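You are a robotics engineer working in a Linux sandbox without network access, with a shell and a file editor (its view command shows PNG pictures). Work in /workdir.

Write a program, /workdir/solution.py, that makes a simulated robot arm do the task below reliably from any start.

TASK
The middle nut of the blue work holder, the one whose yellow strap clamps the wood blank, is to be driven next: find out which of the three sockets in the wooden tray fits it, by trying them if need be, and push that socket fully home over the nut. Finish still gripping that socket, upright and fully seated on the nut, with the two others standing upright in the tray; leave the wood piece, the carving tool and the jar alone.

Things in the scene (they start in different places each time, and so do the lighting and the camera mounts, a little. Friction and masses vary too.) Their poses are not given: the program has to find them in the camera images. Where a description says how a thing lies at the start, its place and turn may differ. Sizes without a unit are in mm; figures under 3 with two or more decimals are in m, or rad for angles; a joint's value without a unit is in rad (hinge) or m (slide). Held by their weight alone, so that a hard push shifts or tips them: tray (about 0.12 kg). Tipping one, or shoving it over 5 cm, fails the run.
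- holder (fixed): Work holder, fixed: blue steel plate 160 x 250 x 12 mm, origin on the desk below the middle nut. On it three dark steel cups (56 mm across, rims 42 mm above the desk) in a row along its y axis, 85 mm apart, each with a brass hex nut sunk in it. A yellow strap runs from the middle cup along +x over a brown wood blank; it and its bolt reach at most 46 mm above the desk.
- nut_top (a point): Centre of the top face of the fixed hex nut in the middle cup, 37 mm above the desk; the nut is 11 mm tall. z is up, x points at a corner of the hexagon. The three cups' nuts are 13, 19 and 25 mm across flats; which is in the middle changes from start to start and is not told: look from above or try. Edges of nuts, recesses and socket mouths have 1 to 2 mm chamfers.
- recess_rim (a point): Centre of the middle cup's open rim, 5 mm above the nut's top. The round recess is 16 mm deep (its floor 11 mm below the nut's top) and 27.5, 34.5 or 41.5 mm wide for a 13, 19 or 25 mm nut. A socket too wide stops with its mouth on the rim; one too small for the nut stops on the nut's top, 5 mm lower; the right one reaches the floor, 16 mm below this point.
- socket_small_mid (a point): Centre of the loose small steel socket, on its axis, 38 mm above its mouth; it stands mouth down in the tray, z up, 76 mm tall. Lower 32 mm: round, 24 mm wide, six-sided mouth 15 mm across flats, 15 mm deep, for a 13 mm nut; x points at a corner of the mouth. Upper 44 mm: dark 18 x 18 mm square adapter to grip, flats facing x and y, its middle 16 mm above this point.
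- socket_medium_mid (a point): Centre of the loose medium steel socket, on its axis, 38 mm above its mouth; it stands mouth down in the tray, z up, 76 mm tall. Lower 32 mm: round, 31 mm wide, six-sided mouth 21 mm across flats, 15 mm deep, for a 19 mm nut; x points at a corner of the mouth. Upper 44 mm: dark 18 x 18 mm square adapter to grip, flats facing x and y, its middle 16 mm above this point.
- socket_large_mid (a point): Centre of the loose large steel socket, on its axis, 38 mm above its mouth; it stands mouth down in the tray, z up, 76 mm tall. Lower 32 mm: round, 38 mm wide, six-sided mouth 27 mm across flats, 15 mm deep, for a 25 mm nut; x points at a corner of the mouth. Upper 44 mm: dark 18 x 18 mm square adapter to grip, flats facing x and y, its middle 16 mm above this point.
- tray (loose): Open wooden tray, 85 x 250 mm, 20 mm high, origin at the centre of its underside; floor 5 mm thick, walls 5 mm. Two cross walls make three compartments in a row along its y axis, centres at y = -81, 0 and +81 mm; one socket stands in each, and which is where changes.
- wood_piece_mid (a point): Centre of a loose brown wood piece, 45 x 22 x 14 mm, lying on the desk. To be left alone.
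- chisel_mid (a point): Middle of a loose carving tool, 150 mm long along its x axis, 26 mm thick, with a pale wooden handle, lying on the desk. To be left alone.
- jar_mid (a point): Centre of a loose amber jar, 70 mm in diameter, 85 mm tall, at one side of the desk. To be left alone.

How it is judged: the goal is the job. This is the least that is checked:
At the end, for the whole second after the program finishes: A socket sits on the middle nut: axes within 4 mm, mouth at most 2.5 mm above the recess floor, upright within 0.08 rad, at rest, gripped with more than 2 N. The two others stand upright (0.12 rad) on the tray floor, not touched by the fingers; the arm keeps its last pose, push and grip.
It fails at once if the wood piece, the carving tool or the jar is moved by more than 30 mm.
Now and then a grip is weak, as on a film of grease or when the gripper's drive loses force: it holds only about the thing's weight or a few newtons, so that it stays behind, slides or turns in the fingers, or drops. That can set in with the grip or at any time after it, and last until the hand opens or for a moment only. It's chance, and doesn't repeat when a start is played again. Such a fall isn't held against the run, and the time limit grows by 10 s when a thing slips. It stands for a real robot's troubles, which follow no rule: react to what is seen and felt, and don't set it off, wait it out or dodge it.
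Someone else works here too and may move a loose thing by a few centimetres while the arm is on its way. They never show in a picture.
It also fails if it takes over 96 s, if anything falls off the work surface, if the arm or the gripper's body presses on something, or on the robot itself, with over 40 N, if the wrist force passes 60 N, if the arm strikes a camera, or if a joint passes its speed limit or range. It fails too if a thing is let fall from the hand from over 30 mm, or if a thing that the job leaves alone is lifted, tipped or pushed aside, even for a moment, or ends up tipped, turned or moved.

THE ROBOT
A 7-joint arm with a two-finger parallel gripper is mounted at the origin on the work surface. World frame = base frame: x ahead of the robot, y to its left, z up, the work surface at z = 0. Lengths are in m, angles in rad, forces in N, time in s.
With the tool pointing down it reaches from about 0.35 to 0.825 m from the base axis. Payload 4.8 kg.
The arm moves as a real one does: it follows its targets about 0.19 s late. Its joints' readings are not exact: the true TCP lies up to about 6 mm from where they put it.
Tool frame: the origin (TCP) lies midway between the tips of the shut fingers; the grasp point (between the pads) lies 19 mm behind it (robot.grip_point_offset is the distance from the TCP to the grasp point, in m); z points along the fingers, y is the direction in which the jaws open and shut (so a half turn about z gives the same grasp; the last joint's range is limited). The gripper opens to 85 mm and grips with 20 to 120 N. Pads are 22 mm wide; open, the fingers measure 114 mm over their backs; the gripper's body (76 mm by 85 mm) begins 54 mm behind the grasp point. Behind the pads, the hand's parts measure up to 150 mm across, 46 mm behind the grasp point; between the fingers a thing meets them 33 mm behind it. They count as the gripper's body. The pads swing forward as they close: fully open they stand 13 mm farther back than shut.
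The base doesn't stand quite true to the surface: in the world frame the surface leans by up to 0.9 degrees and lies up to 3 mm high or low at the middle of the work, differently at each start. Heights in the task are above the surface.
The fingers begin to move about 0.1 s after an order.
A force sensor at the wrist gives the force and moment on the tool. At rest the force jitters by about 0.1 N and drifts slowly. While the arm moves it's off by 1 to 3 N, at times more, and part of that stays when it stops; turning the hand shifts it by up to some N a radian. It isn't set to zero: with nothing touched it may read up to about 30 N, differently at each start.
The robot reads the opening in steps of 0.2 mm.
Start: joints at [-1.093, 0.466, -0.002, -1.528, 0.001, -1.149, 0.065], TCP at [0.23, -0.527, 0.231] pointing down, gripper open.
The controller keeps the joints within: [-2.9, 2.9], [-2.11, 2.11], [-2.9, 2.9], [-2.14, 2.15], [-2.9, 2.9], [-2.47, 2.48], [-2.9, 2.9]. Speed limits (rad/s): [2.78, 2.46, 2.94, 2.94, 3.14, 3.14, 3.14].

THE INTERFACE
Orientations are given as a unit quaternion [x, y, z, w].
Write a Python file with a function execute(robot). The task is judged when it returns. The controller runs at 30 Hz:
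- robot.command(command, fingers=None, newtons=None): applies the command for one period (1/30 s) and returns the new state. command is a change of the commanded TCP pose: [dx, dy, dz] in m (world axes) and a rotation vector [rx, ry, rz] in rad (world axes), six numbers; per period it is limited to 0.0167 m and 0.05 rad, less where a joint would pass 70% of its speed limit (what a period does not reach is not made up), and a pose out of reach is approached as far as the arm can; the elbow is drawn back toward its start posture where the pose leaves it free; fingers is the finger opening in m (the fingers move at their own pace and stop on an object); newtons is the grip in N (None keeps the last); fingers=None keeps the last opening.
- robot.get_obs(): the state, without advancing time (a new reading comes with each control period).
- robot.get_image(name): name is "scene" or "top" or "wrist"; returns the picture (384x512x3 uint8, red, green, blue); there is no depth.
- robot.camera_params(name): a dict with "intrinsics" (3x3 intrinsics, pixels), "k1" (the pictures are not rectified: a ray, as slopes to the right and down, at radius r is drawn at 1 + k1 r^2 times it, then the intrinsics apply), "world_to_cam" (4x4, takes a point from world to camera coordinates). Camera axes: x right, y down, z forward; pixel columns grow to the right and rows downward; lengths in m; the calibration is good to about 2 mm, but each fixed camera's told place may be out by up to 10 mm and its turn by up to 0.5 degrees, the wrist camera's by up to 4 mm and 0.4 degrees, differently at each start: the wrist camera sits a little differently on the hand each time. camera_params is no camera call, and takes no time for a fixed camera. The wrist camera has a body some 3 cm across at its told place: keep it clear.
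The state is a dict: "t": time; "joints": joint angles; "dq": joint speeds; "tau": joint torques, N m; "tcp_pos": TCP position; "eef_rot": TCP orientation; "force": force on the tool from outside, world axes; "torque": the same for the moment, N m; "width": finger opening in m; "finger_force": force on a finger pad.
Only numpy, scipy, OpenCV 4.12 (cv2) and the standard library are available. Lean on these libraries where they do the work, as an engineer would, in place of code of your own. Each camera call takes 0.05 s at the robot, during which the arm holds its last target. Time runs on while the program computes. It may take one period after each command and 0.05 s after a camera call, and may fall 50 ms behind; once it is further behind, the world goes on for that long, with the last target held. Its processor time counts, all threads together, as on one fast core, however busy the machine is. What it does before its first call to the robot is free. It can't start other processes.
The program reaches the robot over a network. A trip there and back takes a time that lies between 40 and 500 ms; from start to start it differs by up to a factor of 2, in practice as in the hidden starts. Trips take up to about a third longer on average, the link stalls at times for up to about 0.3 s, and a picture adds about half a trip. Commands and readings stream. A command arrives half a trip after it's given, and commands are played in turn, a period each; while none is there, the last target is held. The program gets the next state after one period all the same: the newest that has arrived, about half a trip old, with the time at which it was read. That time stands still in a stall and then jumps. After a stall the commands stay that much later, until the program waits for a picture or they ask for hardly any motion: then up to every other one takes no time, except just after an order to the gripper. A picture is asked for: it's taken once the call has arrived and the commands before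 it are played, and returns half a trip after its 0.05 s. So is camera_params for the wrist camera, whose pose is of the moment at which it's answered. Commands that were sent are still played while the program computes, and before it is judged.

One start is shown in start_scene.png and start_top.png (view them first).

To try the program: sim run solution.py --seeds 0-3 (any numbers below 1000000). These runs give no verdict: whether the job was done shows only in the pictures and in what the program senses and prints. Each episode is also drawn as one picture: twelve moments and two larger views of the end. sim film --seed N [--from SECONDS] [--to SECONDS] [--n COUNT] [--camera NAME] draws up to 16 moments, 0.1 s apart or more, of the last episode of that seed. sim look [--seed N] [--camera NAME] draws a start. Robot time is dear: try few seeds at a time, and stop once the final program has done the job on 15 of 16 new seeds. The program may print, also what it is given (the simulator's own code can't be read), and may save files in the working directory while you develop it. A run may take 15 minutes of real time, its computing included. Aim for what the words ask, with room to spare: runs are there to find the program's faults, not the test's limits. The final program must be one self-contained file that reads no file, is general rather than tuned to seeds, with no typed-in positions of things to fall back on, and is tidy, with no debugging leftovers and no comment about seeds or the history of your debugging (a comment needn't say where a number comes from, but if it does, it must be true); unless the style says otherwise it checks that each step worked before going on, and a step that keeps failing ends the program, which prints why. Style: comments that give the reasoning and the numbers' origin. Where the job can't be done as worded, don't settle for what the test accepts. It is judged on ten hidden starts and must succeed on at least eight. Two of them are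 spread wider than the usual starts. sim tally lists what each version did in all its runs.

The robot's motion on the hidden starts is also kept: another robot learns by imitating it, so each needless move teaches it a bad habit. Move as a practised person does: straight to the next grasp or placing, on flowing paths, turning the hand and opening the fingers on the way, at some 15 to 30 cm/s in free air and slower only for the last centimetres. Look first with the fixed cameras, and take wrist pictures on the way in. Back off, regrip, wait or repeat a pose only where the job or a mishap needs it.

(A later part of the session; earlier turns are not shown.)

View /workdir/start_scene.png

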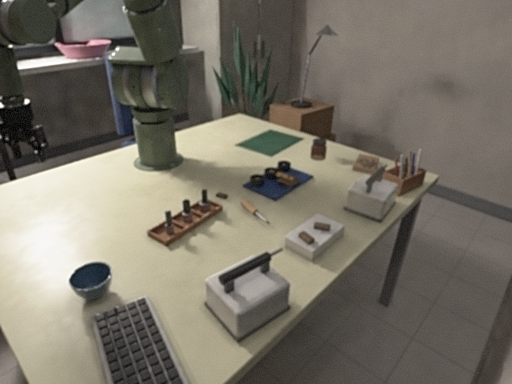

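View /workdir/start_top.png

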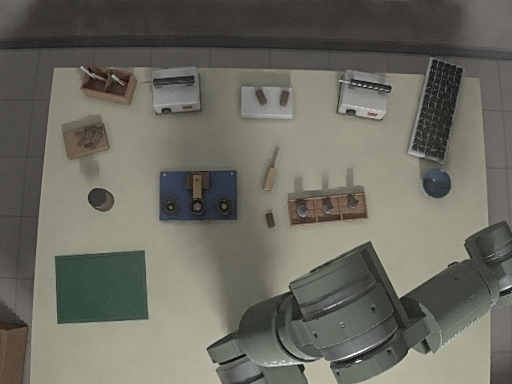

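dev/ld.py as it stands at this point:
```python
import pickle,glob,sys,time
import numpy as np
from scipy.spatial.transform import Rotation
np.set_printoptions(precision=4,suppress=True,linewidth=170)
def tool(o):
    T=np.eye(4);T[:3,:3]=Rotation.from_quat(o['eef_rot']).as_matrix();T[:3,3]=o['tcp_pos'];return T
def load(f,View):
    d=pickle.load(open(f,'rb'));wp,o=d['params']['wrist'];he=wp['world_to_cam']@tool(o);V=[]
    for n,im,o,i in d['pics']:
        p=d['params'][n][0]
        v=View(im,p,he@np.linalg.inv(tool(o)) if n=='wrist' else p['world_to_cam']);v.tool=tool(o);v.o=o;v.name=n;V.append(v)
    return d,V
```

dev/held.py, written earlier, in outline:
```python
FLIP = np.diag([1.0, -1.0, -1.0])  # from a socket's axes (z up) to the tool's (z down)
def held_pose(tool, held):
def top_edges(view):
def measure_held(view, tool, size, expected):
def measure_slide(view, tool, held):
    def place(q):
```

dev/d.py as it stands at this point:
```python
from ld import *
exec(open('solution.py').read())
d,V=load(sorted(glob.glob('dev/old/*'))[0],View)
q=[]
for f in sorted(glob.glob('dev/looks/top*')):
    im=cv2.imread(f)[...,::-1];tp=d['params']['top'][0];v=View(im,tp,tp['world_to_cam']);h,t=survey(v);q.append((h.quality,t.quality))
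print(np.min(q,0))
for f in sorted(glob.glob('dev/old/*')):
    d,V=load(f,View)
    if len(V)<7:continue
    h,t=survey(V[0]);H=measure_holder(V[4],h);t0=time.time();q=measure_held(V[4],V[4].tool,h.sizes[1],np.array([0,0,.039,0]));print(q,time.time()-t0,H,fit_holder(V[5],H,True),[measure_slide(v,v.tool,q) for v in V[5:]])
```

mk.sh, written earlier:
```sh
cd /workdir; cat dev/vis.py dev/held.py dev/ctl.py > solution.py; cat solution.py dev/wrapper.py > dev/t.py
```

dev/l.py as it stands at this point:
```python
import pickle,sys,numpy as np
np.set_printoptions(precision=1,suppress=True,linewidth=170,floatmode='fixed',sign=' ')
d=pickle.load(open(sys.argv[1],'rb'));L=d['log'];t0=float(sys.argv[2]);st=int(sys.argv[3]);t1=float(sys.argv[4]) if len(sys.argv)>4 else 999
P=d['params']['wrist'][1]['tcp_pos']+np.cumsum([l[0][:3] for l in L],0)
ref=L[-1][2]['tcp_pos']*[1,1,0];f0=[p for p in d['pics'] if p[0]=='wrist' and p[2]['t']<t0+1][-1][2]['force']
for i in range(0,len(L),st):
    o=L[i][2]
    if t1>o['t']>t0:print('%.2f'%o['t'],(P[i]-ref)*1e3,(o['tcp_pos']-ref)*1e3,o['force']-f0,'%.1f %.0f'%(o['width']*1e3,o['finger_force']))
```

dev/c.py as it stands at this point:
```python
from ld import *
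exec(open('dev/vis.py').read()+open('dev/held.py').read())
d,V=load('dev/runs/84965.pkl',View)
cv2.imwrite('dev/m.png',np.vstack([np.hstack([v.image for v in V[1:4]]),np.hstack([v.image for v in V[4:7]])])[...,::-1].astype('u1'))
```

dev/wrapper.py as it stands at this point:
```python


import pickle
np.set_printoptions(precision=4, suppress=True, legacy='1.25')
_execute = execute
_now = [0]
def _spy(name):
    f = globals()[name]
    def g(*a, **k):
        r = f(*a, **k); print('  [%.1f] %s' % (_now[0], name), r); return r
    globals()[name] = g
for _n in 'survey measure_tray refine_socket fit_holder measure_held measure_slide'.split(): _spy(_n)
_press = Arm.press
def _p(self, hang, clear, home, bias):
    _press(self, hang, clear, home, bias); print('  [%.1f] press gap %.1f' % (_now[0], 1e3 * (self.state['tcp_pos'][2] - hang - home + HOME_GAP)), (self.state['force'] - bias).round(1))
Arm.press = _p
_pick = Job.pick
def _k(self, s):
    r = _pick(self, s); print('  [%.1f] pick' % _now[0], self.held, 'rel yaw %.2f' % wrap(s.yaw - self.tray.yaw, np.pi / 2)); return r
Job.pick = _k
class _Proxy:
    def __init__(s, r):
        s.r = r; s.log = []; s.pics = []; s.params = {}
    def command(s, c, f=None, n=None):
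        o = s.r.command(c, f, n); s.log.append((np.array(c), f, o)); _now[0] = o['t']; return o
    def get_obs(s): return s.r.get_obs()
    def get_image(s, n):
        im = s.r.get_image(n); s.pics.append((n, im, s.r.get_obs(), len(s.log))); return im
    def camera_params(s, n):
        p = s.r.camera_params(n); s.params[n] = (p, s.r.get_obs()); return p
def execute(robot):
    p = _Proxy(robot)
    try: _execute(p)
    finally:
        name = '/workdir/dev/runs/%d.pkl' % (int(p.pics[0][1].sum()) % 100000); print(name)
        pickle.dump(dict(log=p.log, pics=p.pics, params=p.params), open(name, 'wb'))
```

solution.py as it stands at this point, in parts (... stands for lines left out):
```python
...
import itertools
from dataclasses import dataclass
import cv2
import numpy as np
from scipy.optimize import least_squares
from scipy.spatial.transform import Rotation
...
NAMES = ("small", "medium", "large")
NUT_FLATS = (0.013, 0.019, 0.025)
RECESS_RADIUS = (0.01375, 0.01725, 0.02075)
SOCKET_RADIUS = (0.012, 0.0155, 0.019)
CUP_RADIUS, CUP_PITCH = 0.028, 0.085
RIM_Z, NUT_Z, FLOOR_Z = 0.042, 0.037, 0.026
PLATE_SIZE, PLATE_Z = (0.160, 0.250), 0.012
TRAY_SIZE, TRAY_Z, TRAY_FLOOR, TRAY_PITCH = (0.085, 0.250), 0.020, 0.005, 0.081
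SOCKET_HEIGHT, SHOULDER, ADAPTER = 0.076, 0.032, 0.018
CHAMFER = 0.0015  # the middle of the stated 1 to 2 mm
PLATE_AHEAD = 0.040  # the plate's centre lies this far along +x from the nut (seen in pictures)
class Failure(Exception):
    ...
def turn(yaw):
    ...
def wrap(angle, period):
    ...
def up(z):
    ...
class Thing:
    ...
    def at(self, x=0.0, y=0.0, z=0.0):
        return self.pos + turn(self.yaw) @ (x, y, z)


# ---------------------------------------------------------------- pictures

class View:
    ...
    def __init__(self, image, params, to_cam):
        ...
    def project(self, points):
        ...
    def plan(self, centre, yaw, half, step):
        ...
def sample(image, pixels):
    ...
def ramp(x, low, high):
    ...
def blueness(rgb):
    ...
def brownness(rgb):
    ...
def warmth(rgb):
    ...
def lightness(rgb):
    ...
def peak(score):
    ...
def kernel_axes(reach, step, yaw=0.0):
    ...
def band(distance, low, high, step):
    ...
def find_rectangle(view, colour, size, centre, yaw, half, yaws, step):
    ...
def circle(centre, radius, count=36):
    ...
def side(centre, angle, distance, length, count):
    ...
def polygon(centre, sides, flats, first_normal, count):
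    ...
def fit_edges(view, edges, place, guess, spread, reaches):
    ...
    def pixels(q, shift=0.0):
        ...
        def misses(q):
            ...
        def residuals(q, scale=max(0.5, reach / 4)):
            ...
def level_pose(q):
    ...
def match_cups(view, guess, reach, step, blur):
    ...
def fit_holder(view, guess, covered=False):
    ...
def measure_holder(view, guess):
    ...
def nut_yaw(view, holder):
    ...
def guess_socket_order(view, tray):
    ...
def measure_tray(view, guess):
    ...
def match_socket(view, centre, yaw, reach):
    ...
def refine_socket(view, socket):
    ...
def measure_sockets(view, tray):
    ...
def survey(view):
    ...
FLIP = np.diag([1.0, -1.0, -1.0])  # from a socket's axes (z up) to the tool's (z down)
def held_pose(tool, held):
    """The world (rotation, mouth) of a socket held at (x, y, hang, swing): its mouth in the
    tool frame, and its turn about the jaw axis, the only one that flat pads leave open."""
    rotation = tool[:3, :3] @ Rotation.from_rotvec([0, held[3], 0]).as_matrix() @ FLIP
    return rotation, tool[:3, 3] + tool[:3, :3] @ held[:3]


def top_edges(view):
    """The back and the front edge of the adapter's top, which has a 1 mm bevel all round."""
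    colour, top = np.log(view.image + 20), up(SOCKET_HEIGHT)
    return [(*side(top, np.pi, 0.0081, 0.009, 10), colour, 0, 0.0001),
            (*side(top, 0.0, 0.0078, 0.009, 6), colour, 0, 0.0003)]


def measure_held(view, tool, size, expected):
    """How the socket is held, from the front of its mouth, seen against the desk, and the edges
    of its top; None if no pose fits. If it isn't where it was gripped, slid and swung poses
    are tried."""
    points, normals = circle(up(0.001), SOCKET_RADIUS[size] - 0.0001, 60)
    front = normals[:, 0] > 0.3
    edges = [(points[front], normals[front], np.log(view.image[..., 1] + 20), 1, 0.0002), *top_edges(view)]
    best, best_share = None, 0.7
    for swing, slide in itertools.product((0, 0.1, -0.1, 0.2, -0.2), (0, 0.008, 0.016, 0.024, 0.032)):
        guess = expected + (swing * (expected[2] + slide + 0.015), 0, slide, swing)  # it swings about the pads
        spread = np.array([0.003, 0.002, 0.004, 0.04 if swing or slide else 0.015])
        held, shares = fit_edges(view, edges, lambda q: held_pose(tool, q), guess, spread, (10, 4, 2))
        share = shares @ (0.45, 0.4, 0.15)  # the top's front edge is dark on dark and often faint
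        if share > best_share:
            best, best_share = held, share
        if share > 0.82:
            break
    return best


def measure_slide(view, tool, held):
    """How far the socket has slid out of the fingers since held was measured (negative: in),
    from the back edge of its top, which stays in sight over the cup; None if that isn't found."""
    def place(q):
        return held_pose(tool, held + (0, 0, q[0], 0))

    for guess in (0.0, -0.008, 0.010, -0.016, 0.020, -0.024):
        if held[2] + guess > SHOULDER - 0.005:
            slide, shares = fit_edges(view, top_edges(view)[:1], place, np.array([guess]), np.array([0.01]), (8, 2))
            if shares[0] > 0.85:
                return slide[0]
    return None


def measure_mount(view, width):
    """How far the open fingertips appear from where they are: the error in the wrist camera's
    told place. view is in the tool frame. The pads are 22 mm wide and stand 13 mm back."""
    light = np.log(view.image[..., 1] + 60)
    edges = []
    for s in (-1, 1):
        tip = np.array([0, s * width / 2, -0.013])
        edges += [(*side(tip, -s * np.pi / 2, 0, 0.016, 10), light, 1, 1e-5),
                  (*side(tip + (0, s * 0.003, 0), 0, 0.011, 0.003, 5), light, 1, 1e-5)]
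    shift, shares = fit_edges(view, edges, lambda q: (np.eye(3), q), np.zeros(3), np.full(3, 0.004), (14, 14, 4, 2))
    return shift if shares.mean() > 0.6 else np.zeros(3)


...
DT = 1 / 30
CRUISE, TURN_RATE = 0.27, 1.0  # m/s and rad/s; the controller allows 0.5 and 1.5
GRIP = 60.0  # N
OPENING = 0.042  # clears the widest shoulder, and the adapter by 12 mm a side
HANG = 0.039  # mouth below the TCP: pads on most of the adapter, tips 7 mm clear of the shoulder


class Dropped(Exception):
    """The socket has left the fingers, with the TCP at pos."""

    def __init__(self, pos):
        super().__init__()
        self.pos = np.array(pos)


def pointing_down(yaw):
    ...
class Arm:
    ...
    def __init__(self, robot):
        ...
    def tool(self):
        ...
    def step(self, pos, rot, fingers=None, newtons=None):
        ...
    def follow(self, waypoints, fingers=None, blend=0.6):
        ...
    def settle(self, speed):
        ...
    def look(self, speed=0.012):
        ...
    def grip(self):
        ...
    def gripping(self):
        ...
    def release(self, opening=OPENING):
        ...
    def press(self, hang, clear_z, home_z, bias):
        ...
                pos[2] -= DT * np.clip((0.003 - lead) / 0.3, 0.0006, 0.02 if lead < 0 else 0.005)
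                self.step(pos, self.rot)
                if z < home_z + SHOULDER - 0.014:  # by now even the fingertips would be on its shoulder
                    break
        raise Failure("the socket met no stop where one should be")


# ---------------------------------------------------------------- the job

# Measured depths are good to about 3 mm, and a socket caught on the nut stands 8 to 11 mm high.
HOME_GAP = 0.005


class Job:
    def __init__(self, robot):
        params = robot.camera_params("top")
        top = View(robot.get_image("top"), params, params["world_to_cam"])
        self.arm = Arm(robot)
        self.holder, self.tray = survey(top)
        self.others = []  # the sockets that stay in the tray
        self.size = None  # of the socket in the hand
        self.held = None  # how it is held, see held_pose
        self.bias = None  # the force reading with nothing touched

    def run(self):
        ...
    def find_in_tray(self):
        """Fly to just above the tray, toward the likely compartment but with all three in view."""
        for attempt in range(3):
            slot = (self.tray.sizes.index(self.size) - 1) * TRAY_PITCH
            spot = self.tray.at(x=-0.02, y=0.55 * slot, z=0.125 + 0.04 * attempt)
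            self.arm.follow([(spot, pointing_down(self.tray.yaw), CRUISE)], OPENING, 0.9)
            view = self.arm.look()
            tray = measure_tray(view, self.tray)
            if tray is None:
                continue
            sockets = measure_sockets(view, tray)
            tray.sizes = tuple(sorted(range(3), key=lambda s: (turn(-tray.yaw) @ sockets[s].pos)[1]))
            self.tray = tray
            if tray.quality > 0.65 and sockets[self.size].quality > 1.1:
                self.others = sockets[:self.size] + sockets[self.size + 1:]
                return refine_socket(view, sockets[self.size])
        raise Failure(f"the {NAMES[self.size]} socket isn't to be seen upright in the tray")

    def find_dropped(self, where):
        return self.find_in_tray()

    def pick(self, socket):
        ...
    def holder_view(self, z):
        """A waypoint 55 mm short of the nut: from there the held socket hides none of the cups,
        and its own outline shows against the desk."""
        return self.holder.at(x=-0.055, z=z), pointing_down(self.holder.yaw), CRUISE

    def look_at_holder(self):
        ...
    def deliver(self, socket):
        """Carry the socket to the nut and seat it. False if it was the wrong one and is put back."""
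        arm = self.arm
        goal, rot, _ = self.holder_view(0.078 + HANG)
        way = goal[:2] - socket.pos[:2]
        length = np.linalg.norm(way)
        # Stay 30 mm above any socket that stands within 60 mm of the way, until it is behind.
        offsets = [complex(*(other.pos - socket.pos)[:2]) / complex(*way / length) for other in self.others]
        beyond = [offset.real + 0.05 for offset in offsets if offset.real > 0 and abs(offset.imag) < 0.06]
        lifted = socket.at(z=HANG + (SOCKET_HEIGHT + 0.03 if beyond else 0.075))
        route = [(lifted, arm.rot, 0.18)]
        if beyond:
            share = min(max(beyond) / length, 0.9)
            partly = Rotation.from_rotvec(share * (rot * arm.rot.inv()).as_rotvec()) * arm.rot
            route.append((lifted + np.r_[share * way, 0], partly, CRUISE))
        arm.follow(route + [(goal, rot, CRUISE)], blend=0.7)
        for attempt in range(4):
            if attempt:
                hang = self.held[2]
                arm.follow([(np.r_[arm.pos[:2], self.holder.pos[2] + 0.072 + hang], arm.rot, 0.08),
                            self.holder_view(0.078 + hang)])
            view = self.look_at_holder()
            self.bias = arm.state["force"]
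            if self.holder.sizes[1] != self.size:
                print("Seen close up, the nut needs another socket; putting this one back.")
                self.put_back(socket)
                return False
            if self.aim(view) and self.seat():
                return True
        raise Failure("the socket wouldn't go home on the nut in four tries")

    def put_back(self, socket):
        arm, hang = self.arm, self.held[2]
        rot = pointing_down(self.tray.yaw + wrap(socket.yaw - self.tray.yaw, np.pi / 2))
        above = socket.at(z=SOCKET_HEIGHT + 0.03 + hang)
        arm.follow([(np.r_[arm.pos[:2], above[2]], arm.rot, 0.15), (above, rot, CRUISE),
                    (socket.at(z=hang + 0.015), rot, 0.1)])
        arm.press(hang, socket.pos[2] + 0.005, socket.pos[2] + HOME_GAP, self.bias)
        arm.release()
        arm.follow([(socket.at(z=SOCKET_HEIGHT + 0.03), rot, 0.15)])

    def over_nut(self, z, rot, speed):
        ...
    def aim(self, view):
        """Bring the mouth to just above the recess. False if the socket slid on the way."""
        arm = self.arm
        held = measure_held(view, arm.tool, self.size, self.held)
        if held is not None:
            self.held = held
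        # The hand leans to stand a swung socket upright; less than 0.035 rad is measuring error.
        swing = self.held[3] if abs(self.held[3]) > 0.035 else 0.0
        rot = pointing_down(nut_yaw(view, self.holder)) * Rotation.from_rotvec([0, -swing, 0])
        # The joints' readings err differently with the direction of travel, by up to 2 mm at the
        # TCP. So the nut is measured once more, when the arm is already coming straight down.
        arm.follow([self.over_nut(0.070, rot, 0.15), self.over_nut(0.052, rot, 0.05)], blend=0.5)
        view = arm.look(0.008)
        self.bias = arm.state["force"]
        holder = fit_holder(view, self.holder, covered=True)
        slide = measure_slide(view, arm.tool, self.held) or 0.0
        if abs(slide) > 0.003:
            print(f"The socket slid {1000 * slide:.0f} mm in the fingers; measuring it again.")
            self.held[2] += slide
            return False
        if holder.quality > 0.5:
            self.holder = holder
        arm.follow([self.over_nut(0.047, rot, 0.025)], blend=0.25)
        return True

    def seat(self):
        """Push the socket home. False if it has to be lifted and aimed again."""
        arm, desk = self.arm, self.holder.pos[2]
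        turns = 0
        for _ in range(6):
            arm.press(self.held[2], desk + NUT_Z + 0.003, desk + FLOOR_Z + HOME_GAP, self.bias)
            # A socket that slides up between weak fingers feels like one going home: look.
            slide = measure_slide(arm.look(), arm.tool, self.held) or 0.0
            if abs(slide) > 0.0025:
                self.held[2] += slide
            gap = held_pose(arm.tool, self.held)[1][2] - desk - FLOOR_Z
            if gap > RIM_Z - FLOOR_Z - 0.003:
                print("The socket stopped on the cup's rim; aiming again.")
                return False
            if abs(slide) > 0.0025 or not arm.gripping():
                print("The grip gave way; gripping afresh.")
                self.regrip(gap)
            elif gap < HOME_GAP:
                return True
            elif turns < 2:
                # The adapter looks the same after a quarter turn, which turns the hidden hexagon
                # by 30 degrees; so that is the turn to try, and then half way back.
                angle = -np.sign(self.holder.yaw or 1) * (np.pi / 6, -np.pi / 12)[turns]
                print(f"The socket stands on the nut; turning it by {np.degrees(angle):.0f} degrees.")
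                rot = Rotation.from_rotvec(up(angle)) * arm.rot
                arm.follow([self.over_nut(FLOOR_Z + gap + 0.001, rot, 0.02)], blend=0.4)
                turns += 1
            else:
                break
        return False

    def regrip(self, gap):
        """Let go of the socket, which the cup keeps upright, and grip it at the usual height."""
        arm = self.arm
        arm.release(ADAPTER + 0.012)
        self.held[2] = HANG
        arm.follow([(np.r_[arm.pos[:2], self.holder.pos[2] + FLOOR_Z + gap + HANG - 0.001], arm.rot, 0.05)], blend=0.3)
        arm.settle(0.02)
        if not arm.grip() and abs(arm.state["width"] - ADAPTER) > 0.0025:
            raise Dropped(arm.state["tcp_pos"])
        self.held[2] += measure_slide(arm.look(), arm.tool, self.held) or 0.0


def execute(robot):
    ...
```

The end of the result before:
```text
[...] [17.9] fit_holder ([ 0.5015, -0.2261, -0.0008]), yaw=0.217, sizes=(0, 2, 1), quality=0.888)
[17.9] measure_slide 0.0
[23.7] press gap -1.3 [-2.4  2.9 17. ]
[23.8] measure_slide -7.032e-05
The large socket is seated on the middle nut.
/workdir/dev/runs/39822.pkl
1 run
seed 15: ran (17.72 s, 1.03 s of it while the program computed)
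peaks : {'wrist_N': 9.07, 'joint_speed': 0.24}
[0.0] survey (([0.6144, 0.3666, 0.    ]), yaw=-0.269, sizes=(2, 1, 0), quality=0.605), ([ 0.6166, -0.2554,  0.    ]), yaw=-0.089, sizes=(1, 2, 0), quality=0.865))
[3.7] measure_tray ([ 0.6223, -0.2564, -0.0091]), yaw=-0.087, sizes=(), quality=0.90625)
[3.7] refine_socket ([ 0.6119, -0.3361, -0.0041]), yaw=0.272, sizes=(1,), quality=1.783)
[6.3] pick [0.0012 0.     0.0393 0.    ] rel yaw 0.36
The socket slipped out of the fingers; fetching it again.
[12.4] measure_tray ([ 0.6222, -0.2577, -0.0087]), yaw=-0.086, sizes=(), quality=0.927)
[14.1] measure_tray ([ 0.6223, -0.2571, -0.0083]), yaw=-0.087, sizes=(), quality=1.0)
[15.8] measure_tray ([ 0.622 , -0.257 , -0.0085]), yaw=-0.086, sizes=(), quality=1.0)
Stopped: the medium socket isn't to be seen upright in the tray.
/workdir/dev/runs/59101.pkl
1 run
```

```bash
cd /workdir; sed -i "s/o\['force'\]-f0,/o['force']-f0,'%.2f'%(o['torque'][2]-L[0][2]['torque'][2]),/" dev/l.py; python3 dev/l.py dev/runs/40984.pkl 12.5 4; echo; python3 dev/l.py dev/runs/21067.pkl 22 5; echo;python3 dev/l.py dev/runs/21067.pkl 8.6 2 11.5; cat > dev/c.py <<'E'
from ld import *
exec(open('solution.py').read())
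W=[]
for f in ('40984','21067'):
    d,V=load('dev/runs/%s.pkl'%f,View)
    W.append(np.hstack([cv2.resize((255*(v.image[150:350,190:390]/255)**.7).astype('u1'),None,fx=3,fy=3,interpolation=cv2.INTER_CUBIC) for v in V[-3:]]))
cv2.imwrite('dev/m.png',np.vstack(W)[...,::-1])
E
python3 dev/c.py; sim film --seed 15 --from 8 --to 11 --n 12 --camera wrist; cp $(ls -t pics/*_15*.png | head -2| tail -1) dev/m2.png; ls -t pics | head -3
```

View /workdir/dev/m.png

View /workdir/dev/m2.png

```text
12.53 [-0.5  0.1 81.0] [-0.5 -0.1 85.4] [-0.1 -0.1  0.0] 0.11 17.3 59
12.67 [-0.4  0.0 79.3] [-0.4 -0.1 85.2] [-0.1 -0.2 -0.4] 0.10 17.3 59
12.80 [-0.4  0.0 77.9] [-0.1 -0.2 83.6] [ 0.1 -0.3 -0.2] 0.10 17.3 59
12.93 [-0.4  0.0 75.2] [-0.4 -0.4 80.9] [-0.2 -0.0 -0.1] 0.12 17.3 59
13.07 [-0.4  0.0 73.0] [-0.7 -0.5 78.9] [-0.2  0.0 -0.1] 0.10 17.3 59
13.19 [-0.4  0.0 71.8] [-0.3 -0.4 77.5] [ 0.1 -0.3  0.1] 0.10 17.3 59
13.33 [-0.4  0.0 71.2] [-0.1 -0.3 75.3] [ 0.1  0.1 -0.2] 0.10 17.3 59
13.47 [-0.4  0.0 70.5] [-0.3 -0.4 73.2] [-0.1  0.2 -0.2] 0.11 17.3 59
13.60 [-0.4  0.0 70.0] [-0.5 -0.5 72.1] [-0.3 -0.0 -0.2] 0.10 17.3 59
13.73 [-0.4  0.0 69.6] [-0.5 -0.6 71.5] [ 0.1 -0.2 -0.1] 0.11 17.3 59
13.87 [-0.4  0.0 69.1] [-0.6 -0.5 71.0] [-0.3 -0.1 -0.1] 0.11 17.3 59
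14.00 [-0.4  0.0 68.7] [ 0.2 -0.2 70.9] [ 0.2 -0.0 -0.1] 0.11 17.3 59
14.13 [-0.4  0.0 68.3] [-0.0 -0.3 70.2] [ 0.2 -0.0 -0.1] 0.10 17.3 59
14.27 [-0.4  0.0 67.8] [-0.3 -0.4 69.6] [ 0.1  0.1 -0.1] 0.11 17.3 59
14.40 [-0.4  0.0 67.3] [-0.5 -0.5 69.1] [-0.1 -0.1 -0.0] 0.10 17.3 59
14.53 [-0.4  0.0 66.7] [-0.7 -0.6 68.6] [ 0.0 -0.2  0.1] 0.10 17.3 59
14.67 [-0.4  0.0 66.3] [ 0.1 -0.2 68.5] [ 0.1 -0.0  0.2] 0.10 17.3 59
14.79 [-0.4  0.0 65.9] [ 0.1 -0.3 67.9] [ 0.1 -0.0  0.3] 0.10 17.3 59
14.93 [-0.4  0.0 65.5] [-0.1 -0.3 67.4] [ 0.1  0.1  0.3] 0.10 17.3 59
15.07 [-0.4  0.0 65.0] [-0.2 -0.4 66.8] [ 0.2  0.5  0.6] 0.10 17.3 59
15.20 [-0.4  0.0 64.5] [-0.3 -0.3 66.4] [ 0.5  1.4  2.4] 0.10 17.3 59
15.32 [-0.4  0.0 64.0] [-0.3 -0.2 66.1] [ 1.0  2.4  6.0] 0.10 17.3 59
15.47 [-0.4  0.0 63.6] [ 0.0 -0.2 65.9] [-1.2  2.0  9.0] 0.11 17.3 59
15.60 [-0.4  0.0 63.3] [ 0.1 -0.1 65.6] [-3.0  1.9 14.6] 0.11 17.3 60
15.72 [-0.4  0.1 63.0] [ 0.2 -0.1 65.4] [-3.2  2.2 18.4] 0.10 17.3 61
15.87 [-0.5  0.1 62.7] [ 0.2 -0.1 65.1] [-3.2  2.3  9.7] 0.10 17.3 60
16.00 [-0.5  0.1 62.3] [ 0.1 -0.0 64.2] [-2.3  3.3  8.4] 0.10 17.3 60
16.13 [-0.5  0.2 61.8] [ 0.0 -0.0 63.7] [-2.0  3.2 10.9] 0.11 17.3 60
16.27 [-0.5  0.2 61.4] [ 0.0 -0.0 63.6] [-1.7  2.8 11.6] 0.11 17.3 60
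16.39 [-0.6  0.2 61.0] [  0.0   0.0  63.3] [-1.5  2.9 12.9] 0.10 17.3 60
16.52 [-0.6  0.2 60.7] [-0.0  0.0 62.9] [-1.7  2.7 15.4] 0.10 17.3 61
16.67 [-0.6  0.2 62.7] [  0.0   0.0  62.5] [-1.7  3.1 16.9] 0.11 17.3 61

22.05 [-0.8  0.7 82.6] [-1.9  1.5 87.3] [ 0.1  0.1 -0.1] -0.40 17.3 58
22.23 [-0.8  0.7 79.3] [-1.2  0.7 86.0] [-0.0  0.0  0.0] -0.40 17.3 58
22.38 [-0.8  0.7 77.4] [-0.7  0.3 84.2] [-0.3  0.2 -0.0] -0.40 17.3 58
22.56 [-0.8  0.7 76.5] [-0.5  0.3 81.6] [-0.1 -0.3 -0.3] -0.41 17.3 58
22.73 [-0.8  0.7 75.7] [-0.4  0.3 79.1] [-0.2 -0.2 -0.4] -0.40 17.3 58
22.89 [-0.8  0.7 75.2] [-0.6  0.3 77.6] [ 0.0 -0.1 -0.0] -0.40 17.3 58
23.06 [-0.8  0.7 74.8] [-0.7  0.3 77.0] [-0.2 -0.1  0.1] -0.39 17.3 58
23.23 [-0.8  0.7 74.3] [-1.0  0.4 76.2] [-0.2  0.2 -0.1] -0.40 17.3 58
23.39 [-0.8  0.7 73.6] [-1.4  0.5 75.4] [-0.3 -0.0 -0.2] -0.41 17.3 58
23.56 [-0.8  0.7 73.0] [-0.6  0.3 75.2] [ 0.2  0.1 -0.0] -0.40 17.3 58
23.73 [-0.8  0.7 72.6] [-0.5  0.2 74.8] [-0.2  0.0 -0.2] -0.40 17.3 58
23.89 [-0.8  0.7 72.1] [-0.7  0.3 73.9] [-0.2  0.2 -0.1] -0.39 17.3 58
24.06 [-0.8  0.7 71.4] [-1.0  0.4 73.3] [-0.0  0.1 -0.4] -0.41 17.3 58
24.23 [-0.8  0.7 70.8] [-1.2  0.4 72.8] [-0.4  0.4 -0.4] -0.40 17.3 58
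24.39 [-0.8  0.7 70.4] [-0.2  0.1 72.7] [-0.0 -0.0  0.1] -0.40 17.3 58
24.56 [-0.8  0.7 69.9] [-0.4  0.2 72.0] [-0.0  0.0 -0.2] -0.40 17.3 58
24.73 [-0.8  0.7 69.4] [-0.5  0.3 71.3] [ 0.0  0.1  0.0] -0.41 17.3 58
24.89 [-0.8  0.7 68.8] [-0.6  0.3 70.8] [-0.0  0.2  0.0] -0.41 17.3 58
25.06 [-0.8  0.7 68.3] [-0.7  0.3 70.3] [-0.2  0.1 -0.2] -0.40 17.3 58
25.23 [-0.8  0.7 67.7] [-0.8  0.3 69.7] [-0.3  0.1 -0.2] -0.40 17.3 58
25.38 [-0.8  0.7 67.1] [-0.9  0.4 69.1] [-0.2  0.0 -0.3] -0.40 17.3 58
25.56 [-0.8  0.7 66.6] [-1.0  0.4 68.5] [-0.2  0.1  0.0] -0.39 17.3 58
25.73 [-0.8  0.7 66.0] [-1.0  0.4 68.0] [-0.1  0.3 -0.2] -0.40 17.3 58
25.89 [-0.8  0.7 65.4] [-1.0  0.4 67.4] [-0.4  0.3 -0.2] -0.39 17.3 58
26.06 [-0.8  0.7 64.9] [-0.2  0.1 67.2] [-0.2  0.3  0.0] -0.41 17.3 58
26.23 [-0.8  0.7 64.5] [-0.1  0.1 66.7] [-0.1 -0.0 -0.0] -0.40 17.3 58
26.38 [-0.8  0.7 64.0] [-0.2  0.1 66.1] [ 0.0  0.1  0.0] -0.42 17.3 58
26.56 [-0.8  0.7 63.5] [-0.2  0.2 65.6] [ 0.2 -0.1 -0.1] -0.41 17.3 58
26.73 [-0.8  0.7 63.0] [-0.2  0.2 65.1] [-0.2  0.0  0.2] -0.41 17.3 58
26.89 [-0.8  0.7 62.6] [-0.2  0.1 64.7] [-0.1  0.1 -0.0] -0.40 17.3 58
27.07 [-0.8  0.7 62.1] [-0.2  0.1 64.2] [-0.3 -0.0 -0.1] -0.40 17.3 58
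27.23 [-0.8  0.7 61.6] [-0.2  0.1 63.8] [-0.4  2.1 11.7] -0.40 17.3 60
27.39 [-0.9  0.7 61.2] [-0.1  0.1 63.8] [-1.6  1.7 10.5] -0.41 17.3 60
27.56 [-0.9  0.8 63.6] [-0.0  0.0 63.7] [-2.4  4.4 30.0] -0.40 17.3 62

8.63 [  18.9  372.8   40.1] [  18.7  373.1   42.2] [-0.1  0.4  0.1] 0.03 42.1 0
8.70 [  18.9  372.8   40.7] [  19.1  372.9   41.6] [-0.2  0.3  0.1] 0.03 42.1 0
8.77 [  18.9  372.8   41.3] [  19.2  372.8   41.1] [-0.2  0.5  0.0] 0.03 42.1 0
8.84 [  18.9  372.8   41.9] [  19.1  372.7   40.6] [-0.3  0.6  0.1] 0.03 42.1 0
8.90 [  18.9  372.8   42.2] [  19.0  372.6   40.3] [-0.4  0.3  0.0] 0.04 38.5 0
8.97 [  18.9  372.8   42.2] [  18.8  372.5   40.0] [-0.4  0.4  0.1] 0.04 28.7 0
9.03 [  18.9  372.8   42.2] [  18.7  372.3   39.7] [-0.0  0.4  0.8] 0.03 18.6 1
9.10 [  18.9  372.8   42.2] [  18.8  372.3   39.7] [-7.0  2.5 28.8] 0.03 17.3 61
9.17 [  18.9  372.8   42.4] [  19.0  372.3   39.8] [-4.5  0.1 15.2] 0.03 17.3 59
9.23 [  18.9  372.8   43.3] [  19.2  372.4   39.9] [-0.1  0.3  3.5] 0.02 17.3 59
9.29 [  18.9  372.8   45.4] [  19.0  372.3   39.8] [ 1.7  1.1  5.9] 0.03 17.3 59
9.35 [  18.9  372.8   49.3] [  18.8  372.2   39.7] [ 0.5  0.5  1.1] 0.03 17.8 15
9.43 [  18.9  372.8   55.3] [  18.5  372.2   39.9] [-0.2  0.3 -1.3] 0.02 17.8 13
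9.49 [  18.9  372.8   63.4] [  18.6  372.2   40.4] [-0.4  0.4 -1.2] 0.02 17.8 13
9.57 [  18.8  372.5   73.1] [  19.1  372.4   41.5] [-0.3  0.3 -1.5] 0.03 17.8 13
9.63 [  18.6  371.3   83.5] [  19.6  372.5   43.1] [ 0.4  0.3 -1.0] 0.02 17.8 12
9.70 [  18.0  368.4   93.3] [  19.0  372.3   45.5] [ 0.4  0.2 -1.7] 0.02 17.8 11
9.76 [  16.9  363.0  101.6] [  18.1  372.0   48.6] [ 0.5  0.2 -1.4] 0.02 17.8 10
9.82 [  15.2  354.4  107.8] [  16.8  371.5   53.5] [ 0.4  0.6 -1.5] 0.04 17.8 9
9.89 [  12.8  342.7  111.9] [  15.2  370.8   60.1] [ 0.2  0.2 -1.5] 0.03 17.8 10
9.97 [   9.9  328.4  114.2] [  13.7  369.8   69.5] [-0.1  0.4 -1.6] 0.03 17.6 12
10.03 [   6.5  312.1  115.3] [  14.2  368.7   79.6] [-0.2  0.1 -1.0] 0.02 16.9 12
10.10 [   3.2  295.9  115.7] [  16.0  366.5   90.4] [ 0.2  0.8 -0.4] 0.03 6.5 0
10.17 [   0.7  283.6  116.0] [  18.1  362.3  100.5] [-0.4  0.6 -0.3] 0.02 0.2 0
10.23 [ -1.0 275.0 116.2] [  21.3  356.0  109.8] [ 1.0  0.6 -0.2] 0.01 0.0 0
10.30 [ -2.0 270.3 116.3] [  21.6  346.0  116.1] [ 1.4  0.7 -0.3] 0.00 0.0 0
10.37 [ -2.2 269.3 116.3] [  18.3  332.4  119.3] [ 0.1  0.7  0.3] -0.00 0.0 0
10.42 [ -2.2 269.3 116.3] [  14.5  320.9  120.6] [-0.3  0.5  0.6] -0.00 0.0 0
10.50 [ -2.2 269.6 116.4] [   8.9  302.2  122.0] [-0.8  0.1  0.1] -0.01 0.0 0
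10.57 [ -2.1 270.2 116.4] [   6.3  289.7  122.9] [ 0.4 -0.1  0.0] -0.01 0.0 0
10.63 [ -2.1 271.8 116.4] [   4.4  280.3  123.6] [-0.7 -0.9 -0.0] -0.02 0.0 0
10.70 [ -1.9 274.4 116.5] [   3.3  274.4  124.1] [-0.3 -0.4  0.4] -0.02 0.0 0
10.77 [ -1.7 278.6 116.6] [   2.8  271.4  124.0] [-0.1 -0.4  0.3] -0.02 8.4 0
10.83 [ -1.5 284.3 116.8] [   2.2  270.4  123.1] [ 0.5  0.2  0.3] -0.03 18.3 0
10.90 [ -1.1 291.6 117.1] [   1.3  270.4  122.3] [-0.5  0.2 -0.0] -0.03 28.2 0
10.97 [ -0.7 300.4 117.4] [   0.5  270.6  121.6] [-0.1  0.2  0.2] -0.03 38.3 0
11.03 [ -0.2 310.4 117.7] [   0.2  271.1  121.1] [ 0.0  0.1  0.1] -0.04 41.9 0
11.10 [   0.3  321.2  118.1] [ -0.1 272.7 120.3] [-0.2 -0.4 -0.0] -0.03 42.1 0
11.16 [   0.9  332.4  118.4] [ -0.1 275.7 119.5] [ 0.3 -0.7 -0.3] -0.05 42.1 0
11.23 [   1.4  343.9  118.8] [ -0.1 282.1 118.5] [-0.0 -0.1  0.4] -0.05 42.1 0
11.30 [   2.0  355.3  119.2] [ -0.1 289.7 117.8] [-0.3  0.6 -0.7] -0.07 42.1 0
11.36 [   2.5  366.5  119.6] [   0.1  297.1  117.4] [-0.7  0.8 -0.6] -0.07 42.1 0
11.43 [   3.0  377.2  119.9] [   0.2  307.7  116.8] [-0.3 -0.0  0.7] -0.10 42.1 0
picture: /workdir/pics/part_0_15.png
part_0_15.png
film_35_15.png
film_34_14.png
```

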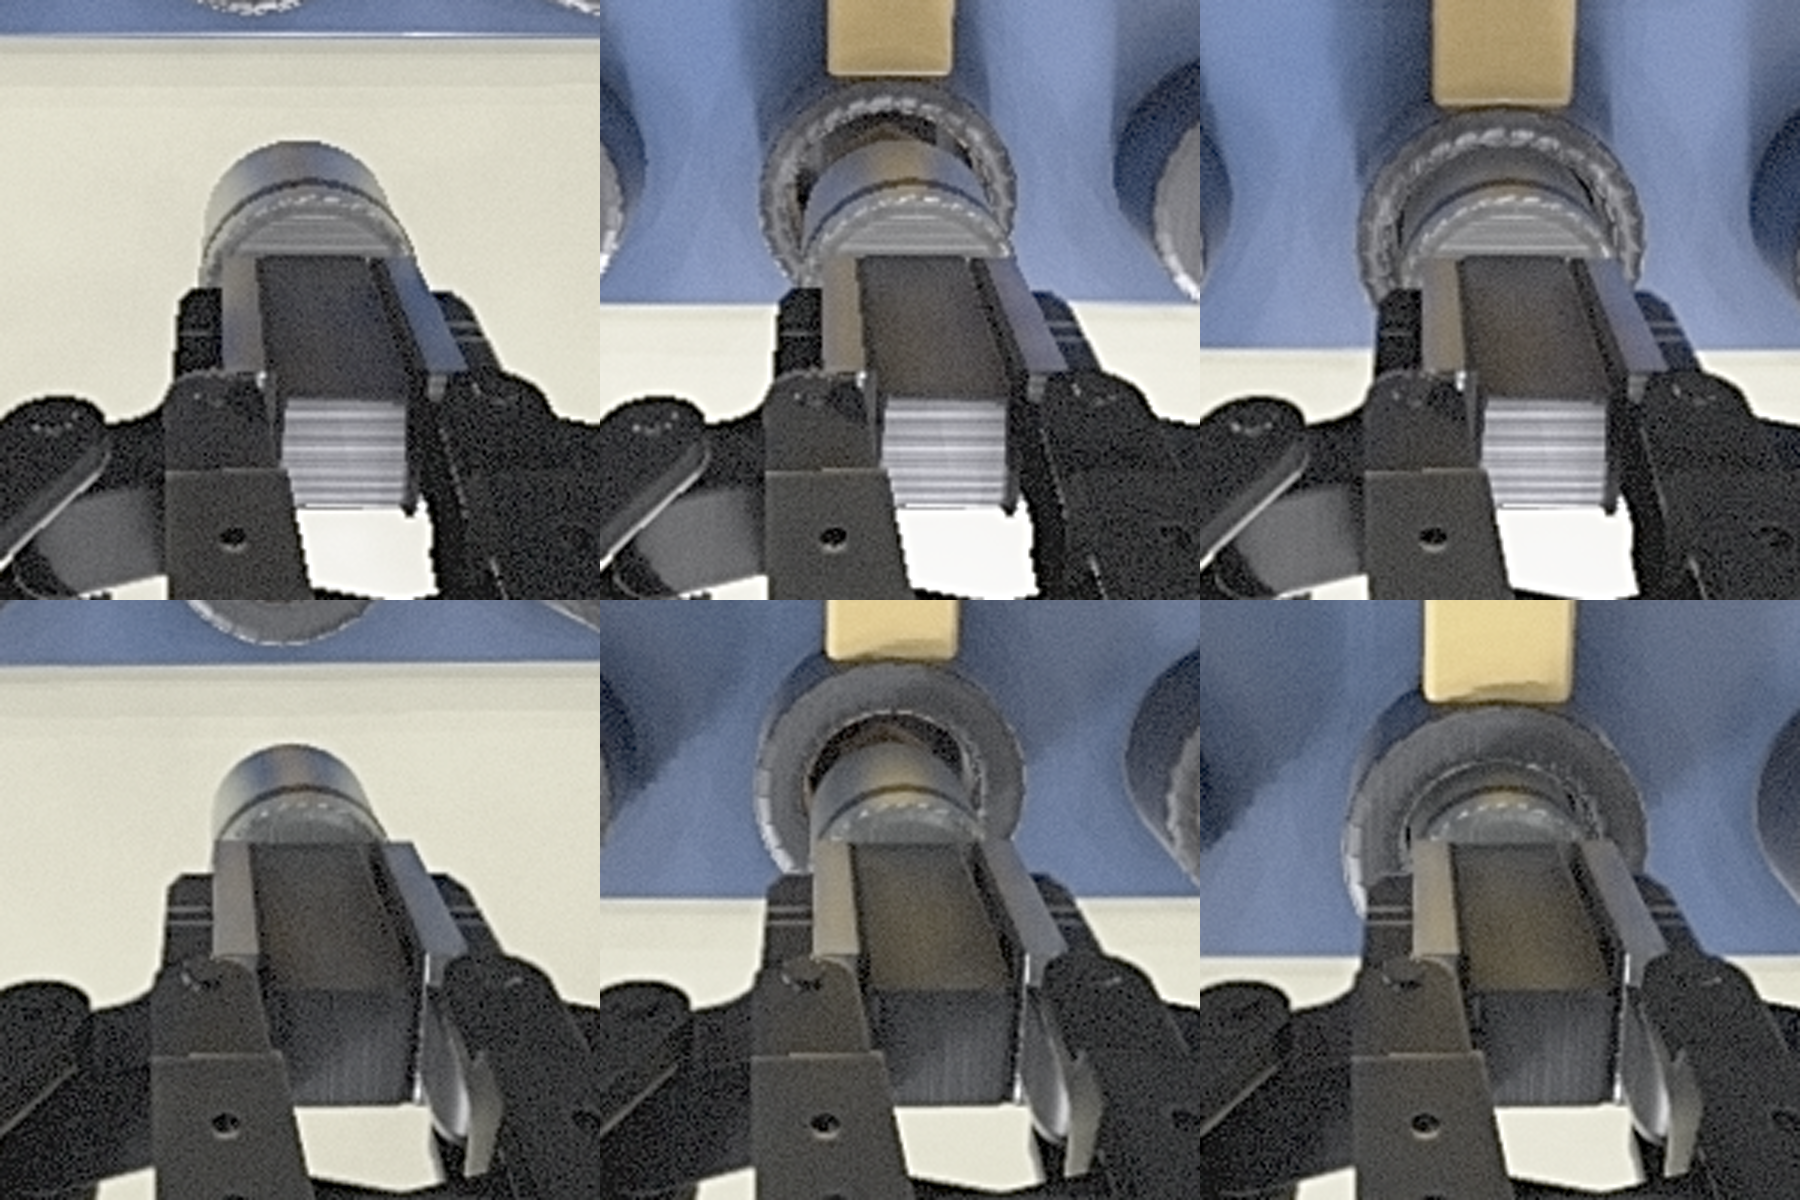

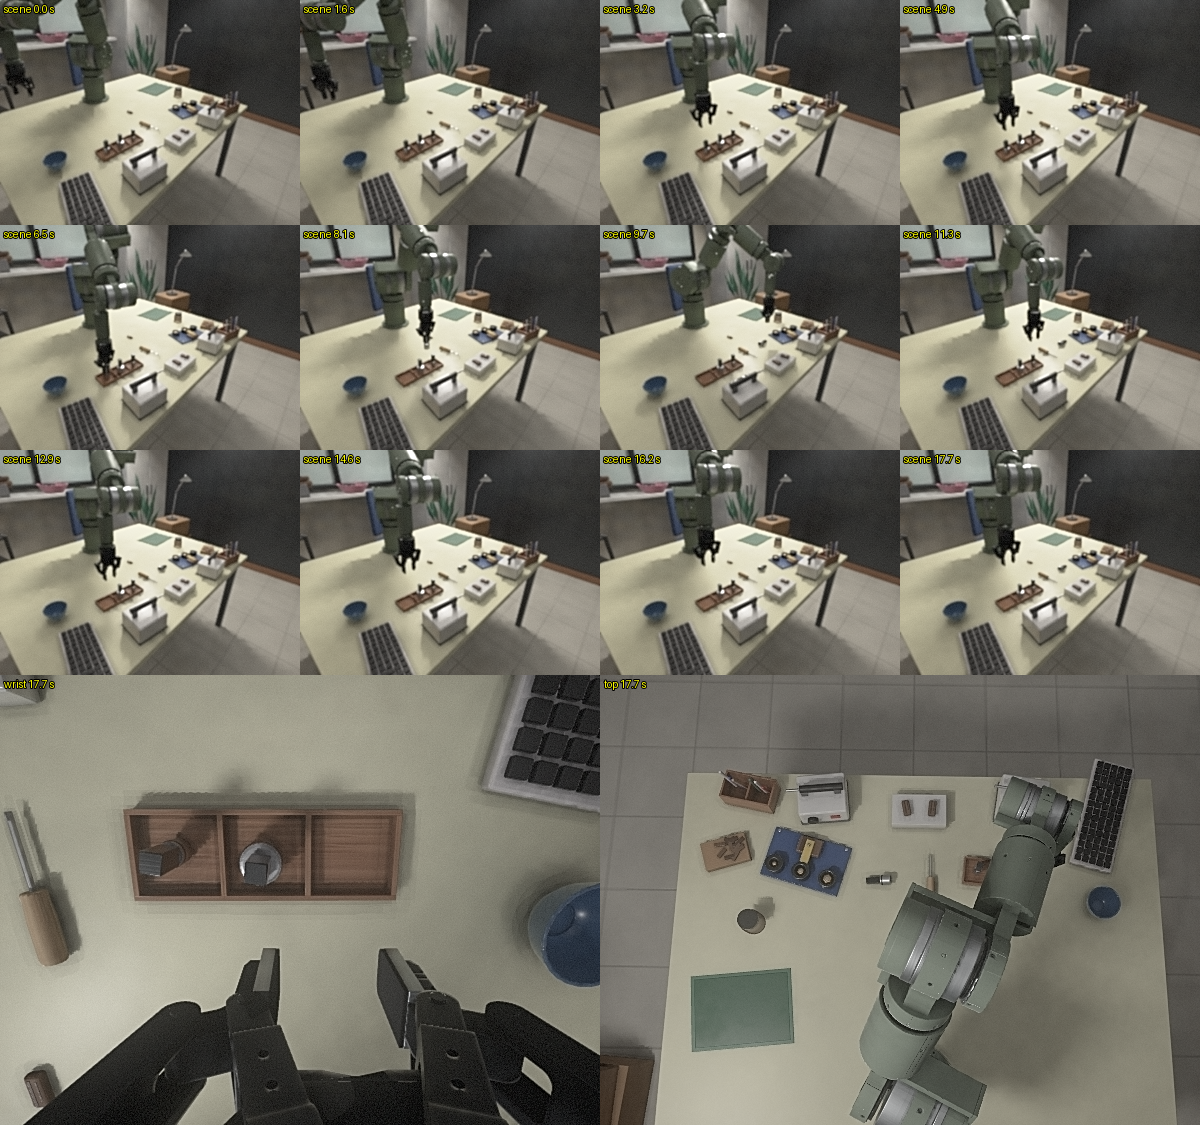

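```bash
cd /workdir; python3 - <<'E'
s=open('dev/held.py').read()
a=s.index("def top_edges");b=s.index("def measure_held")
s=s[:a]+s[b:]
s=s.replace('''    edges = [(points[front], normals[front], np.log(view.image[..., 1] + 20), 1, 0.0002), *top_edges(view)]
''','''    colour, top = np.log(view.image + 20), up(SOCKET_HEIGHT)
    # The top's edges show about 1 mm inside the flats, as they are bevelled.
    edges = [(points[front], normals[front], colour[..., 1], 1, 0.0002),
             (*side(top, np.pi, 0.0081, 0.009, 10), colour, 0, 0.0001),
             (*side(top, 0.0, 0.0078, 0.009, 6), colour, 0, 0.0003)]
''')
a=s.index("def measure_slide");b=s.index("def measure_mount")
s=s[:a]+'''def top_pattern(view, tool, held):
    """The edges met along a strip across the adapter's top, scaled to length one. The top
    stays in sight when the mouth is hidden in the cup."""
    x, y = np.meshgrid(np.arange(-0.012, 0.012, 0.0003), np.linspace(-0.003, 0.003, 7), indexing="ij")
    rotation, mouth = held_pose(tool, held)
    strip = np.dstack([x, y, np.full_like(x, SOCKET_HEIGHT)]) @ rotation.T + mouth
    profile = np.log(sample(view.image, view.project(strip)).mean(1) + 20)
    pattern = np.linalg.norm(profile[3:] - profile[:-3], axis=1)
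    pattern -= pattern.mean()
    return pattern / (np.linalg.norm(pattern) + 1e-9)


def measure_slide(view, tool, held, pattern):
    """How far the socket has slid out of the fingers (negative: in) from held, found by looking
    for its top's pattern. It can slide in up to its shoulder, and out nearly to its end."""
    slides = np.arange(min(SHOULDER - 0.003 - held[2], 0), max(SOCKET_HEIGHT - 0.006 - held[2], 0.001), 0.0005)
    matches = np.array([pattern @ top_pattern(view, tool, held + (0, 0, slide, 0)) for slide in slides])
    # One of the top's two edges also matches the other, some 25 mm on: favour the nearer match.
    return slides[np.argmax(matches - 8 * abs(slides))]


'''+s[b:]
open('dev/held.py','w').write(s)

s=open('dev/ctl.py').read()
a=s.index("    def press");b=s.index("# ---------------------------------------------------------------- the job")
s=s[:a]+'''    def press(self, hang, clear_z, floor_z, bias):
        """Lower the socket until it is stopped, giving way sideways to the chamfers, and tell
        whether the stop is the floor. Nothing is in its way above clear_z; bias is the idle force.

        The arm gives only about 1 mm in 20 N and is felt some 0.5 s late, so the command may run
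        at most 3 mm ahead of where the arm is known to be (2 mm at a steady 4 mm/s)."""
        origin, heights, blocked = self.pos[:2], [], 0
        for _ in range(round(15 / DT)):
            force, z = self.state["force"] - bias, self.state["tcp_pos"][2]
            sideways, gap = np.linalg.norm(force[:2]), z - hang - floor_z
            heights.append(z)
            if gap < HOME_GAP:
                # The floor is hard; a socket that only rubs keeps moving under the same push.
                halted = heights[-10:][0] - z < 0.0004
                stop = force[2] > 25 or force[2] > 15 and (halted or gap < 0.001)
            else:
                # Sliding down a chamfer takes about as much push as it gives force sideways.
                # Any more than that, and the socket stands or wedges on the nut's corners.
                blocked = blocked + 1 if force[2] > 7 + sideways else 0
                stop = force[2] > 25 or blocked > 5
            if stop:
                self.step(np.r_[self.pos[:2], z - 0.0002], self.rot)  # take back the command's lead
                return gap < HOME_GAP
            if z < floor_z + SHOULDER - 0.009:  # even the fingertips on its shoulder would have met one
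                break
            # 2 N is sensor error; the joints' friction takes 2 to 3 mm of command to overcome.
            give = 0.0002 * force[:2] * max(0.0, 1 - 2 / max(sideways, 1e-6))
            shift = np.clip(self.pos[:2] + DT * give.clip(-0.004, 0.004) - origin, -0.005, 0.005)
            lead = min(z, clear_z + hang) - self.pos[2]
            speed = np.clip((0.003 - lead) / 0.3, 0.0006, 0.02 if lead < 0 else 0.005)
            self.step(np.r_[origin + shift, self.pos[2] - DT * speed], self.rot)
        raise Failure("the socket met no stop where one should be")


'''+s[b:]
s=s.replace('''# Measured depths are good to about 3 mm, and a socket caught on the nut stands 8 to 11 mm high.
HOME_GAP = 0.005


''','')
s=s.replace('''

class Dropped''','''# Depths are measured to about 2.5 mm, and the nut's chamfered corners catch a socket 7 mm or
# more above the floor: a first firm stop within this of the floor is the floor.
HOME_GAP = 0.004


class Dropped''',1)
s=s.replace("socket.pos[2] + 0.005, socket.pos[2] + HOME_GAP, self.bias","socket.pos[2] + 0.005, socket.pos[2], self.bias")
s=s.replace('''        self.others = []  # the sockets that stay in the tray
''','''        self.sockets = []  # as last seen in the tray, by size
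''').replace('''        self.bias = None''','''        self.pattern = None  # of its top, see top_pattern
        self.bias = None''')
s=s.replace("self.others = sockets[:self.size] + sockets[self.size + 1:]","self.sockets = sockets")
s=s.replace('''        offsets = [complex(*(other.pos - socket.pos)[:2]) / complex(*way / length) for other in self.others]
        beyond = [offset.real + 0.05 for offset in offsets if offset.real > 0 and abs(offset.imag) < 0.06]
''','''        to_way = turn(-np.arctan2(way[1], way[0]))
        others = [to_way @ (other.pos - socket.pos) for other in self.sockets if other.sizes != socket.sizes]
        beyond = [along + 0.05 for along, across, _ in others if along > 0 and abs(across) < 0.06]
''')
s=s.replace("self.put_back(socket)","self.put_back(self.sockets[self.size])")
s=s.replace('''        return self.find_in_tray()

''','''        """Look for the socket under the place where it left the fingers."""
        if self.tray.covers(where, TRAY_SIZE, 0.01):
            return self.find_in_tray()
        nearer = min(self.tray, self.holder, key=lambda thing: np.linalg.norm(thing.pos - where))
        below = Thing(np.r_[where[:2], nearer.pos[2]], self.holder.yaw)
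        self.arm.follow([(below.at(x=-0.03, z=0.15), pointing_down(below.yaw), CRUISE)], OPENING)
        view = self.arm.look()
        socket = match_socket(view, below.pos, below.yaw, 0.07)[self.size]
        plate = Thing(self.holder.at(x=PLATE_AHEAD), self.holder.yaw)
        if socket.quality < SOCKET_MATCH or plate.covers(socket.pos, PLATE_SIZE, 0.0):
            raise Failure("the dropped socket doesn't stand upright on the desk, and it can't be picked up otherwise")
        return refine_socket(view, socket)

''')
s=s.replace("quality > 1.1:","quality > SOCKET_MATCH:").replace("class Job:","SOCKET_MATCH = 1.1  # an upright socket scores 1.3 to 2.1\n\n\nclass Job:")
s=s.replace("55 mm short","62 mm short").replace("x=-0.055","x=-0.062")
s=s.replace('''            self.held = held
''','''            self.held = held
        self.pattern = top_pattern(view, arm.tool, self.held)
''')
s=s.replace("measure_slide(view, arm.tool, self.held) or 0.0","measure_slide(view, arm.tool, self.held, self.pattern)")
s=s.replace("measure_slide(arm.look(), arm.tool, self.held) or 0.0","measure_slide(arm.look(), arm.tool, self.held, self.pattern)")
s=s.replace("arm.press(self.held[2], desk + NUT_Z + 0.003, desk + FLOOR_Z + HOME_GAP, self.bias)","home = arm.press(self.held[2], desk + NUT_Z + 0.003, desk + FLOOR_Z, self.bias)")
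s=s.replace("elif gap < HOME_GAP:","elif home:")
s=s.replace('''            raise Dropped(arm.state["tcp_pos"])
        self.held''','''            raise Failure("the socket in the cup couldn't be gripped again")
        self.held''')
open('dev/ctl.py','w').write(s)
s=open('dev/vis.py').read()
s=s.replace('''@ (x, y, z)
''','''@ (x, y, z)

    def covers(self, point, size, margin):
        """Whether point lies over a rectangle of this size about the origin."""
        return (abs(turn(-self.yaw) @ (point - self.pos))[:2] < np.array(size) / 2 + margin).all()
''')
open('dev/vis.py','w').write(s)
s=open('dev/wrapper.py').read()
s=s.replace("    _press(self,","    r = _press(self,").replace("hang - home + HOME_GAP)), (self.state['force'] - bias).round(1))","hang - home)), (self.state['force'] - bias).round(1), r); return r")
open('dev/wrapper.py','w').write(s)
E
sh dev/mk.sh
cat > dev/d.py <<'E'
from ld import *
exec(open('solution.py').read())
for f in sorted(glob.glob('dev/runs/*'))+['dev/old/84965.pkl','dev/old/7584.pkl']:
    d,V=load(f,View)
    if '59101' in f: continue
    h,t=survey(V[0]);B=V[-3];q=measure_held(B,B.tool,h.sizes[1],np.array([0,0,.039,0]));p=top_pattern(B,B.tool,q);t0=time.time()
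    print(f,q,[[round(1e3*(measure_slide(v,v.tool,q+(0,0,e,0),p)+e),1) for e in(0,.007,.015,.025,-.007)] for v in V[-2:]],[round(p@top_pattern(v,v.tool,q),2) for v in V[-2:]],round((time.time()-t0)/10,3))
E
python3 dev/d.py | sed 's/np.float[0-9]*//g'
```

```text
dev/runs/17756.pkl [-0.002  -0.0037  0.0376 -0.0121] [[(-0.1), (-0.1), (-0.1), (-0.1), (-0.1)], [(-0.1), (-0.1), (-0.1), (25.9), (-0.1)]] [(0.99), (0.98)] 0.042
dev/runs/21067.pkl [-0.0004 -0.0015  0.0354  0.0061] [[(0.1), (0.1), (0.1), (27.1), (0.0)], [(0.1), (0.1), (0.1), (27.1), (0.0)]] [(0.99), (0.99)] 0.044
dev/runs/25018.pkl [-0.0023 -0.0019  0.0346 -0.0121] [[(-0.1), (-0.1), (-0.1), (26.4), (0.0)], [(-0.1), (-0.1), (-0.1), (-0.1), (0.0)]] [(0.98), (0.98)] 0.034
dev/runs/39822.pkl [-0.004  -0.0004  0.0378 -0.0095] [[(0.2), (0.2), (0.2), (0.2), (0.2)], [(-0.3), (-0.3), (-0.3), (-0.3), (-0.3)]] [(0.99), (0.97)] 0.023
dev/runs/40984.pkl [-0.0038  0.0001  0.0373 -0.0122] [[(0.2), (0.2), (0.2), (0.2), (0.2)], [(0.2), (0.2), (0.2), (0.2), (0.2)]] [(0.98), (0.97)] 0.022
dev/runs/6895.pkl [-0.0029  0.0009  0.0382 -0.0108] [[(-0.2), (-0.2), (-0.2), (-0.2), (-0.2)], [(-0.2), (-0.2), (-0.2), (-0.2), (-0.2)]] [(0.98), (0.99)] 0.031
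dev/runs/7584.pkl [-0.0018 -0.0024  0.0365 -0.0088] [[(0.0), (0.0), (0.0), (25.5), (0.0)], [(0.0), (0.0), (0.0), (25.5), (0.0)]] [(0.99), (0.99)] 0.029
dev/old/84965.pkl [-0.0032 -0.0011  0.0436  0.0046] [[(-0.1), (-0.1), (-0.1), (-0.1), (-0.1)], [(0.4), (0.4), (0.4), (0.4), (0.4)]] [(0.99), (0.55)] 0.024
dev/old/7584.pkl [-0.0031 -0.0022  0.038  -0.0075] [[(0.0), (0.0), (0.0), (25.0), (0.0)], [(0.0), (0.0), (0.0), (0.0), (0.0)]] [(0.99), (0.96)] 0.026
```

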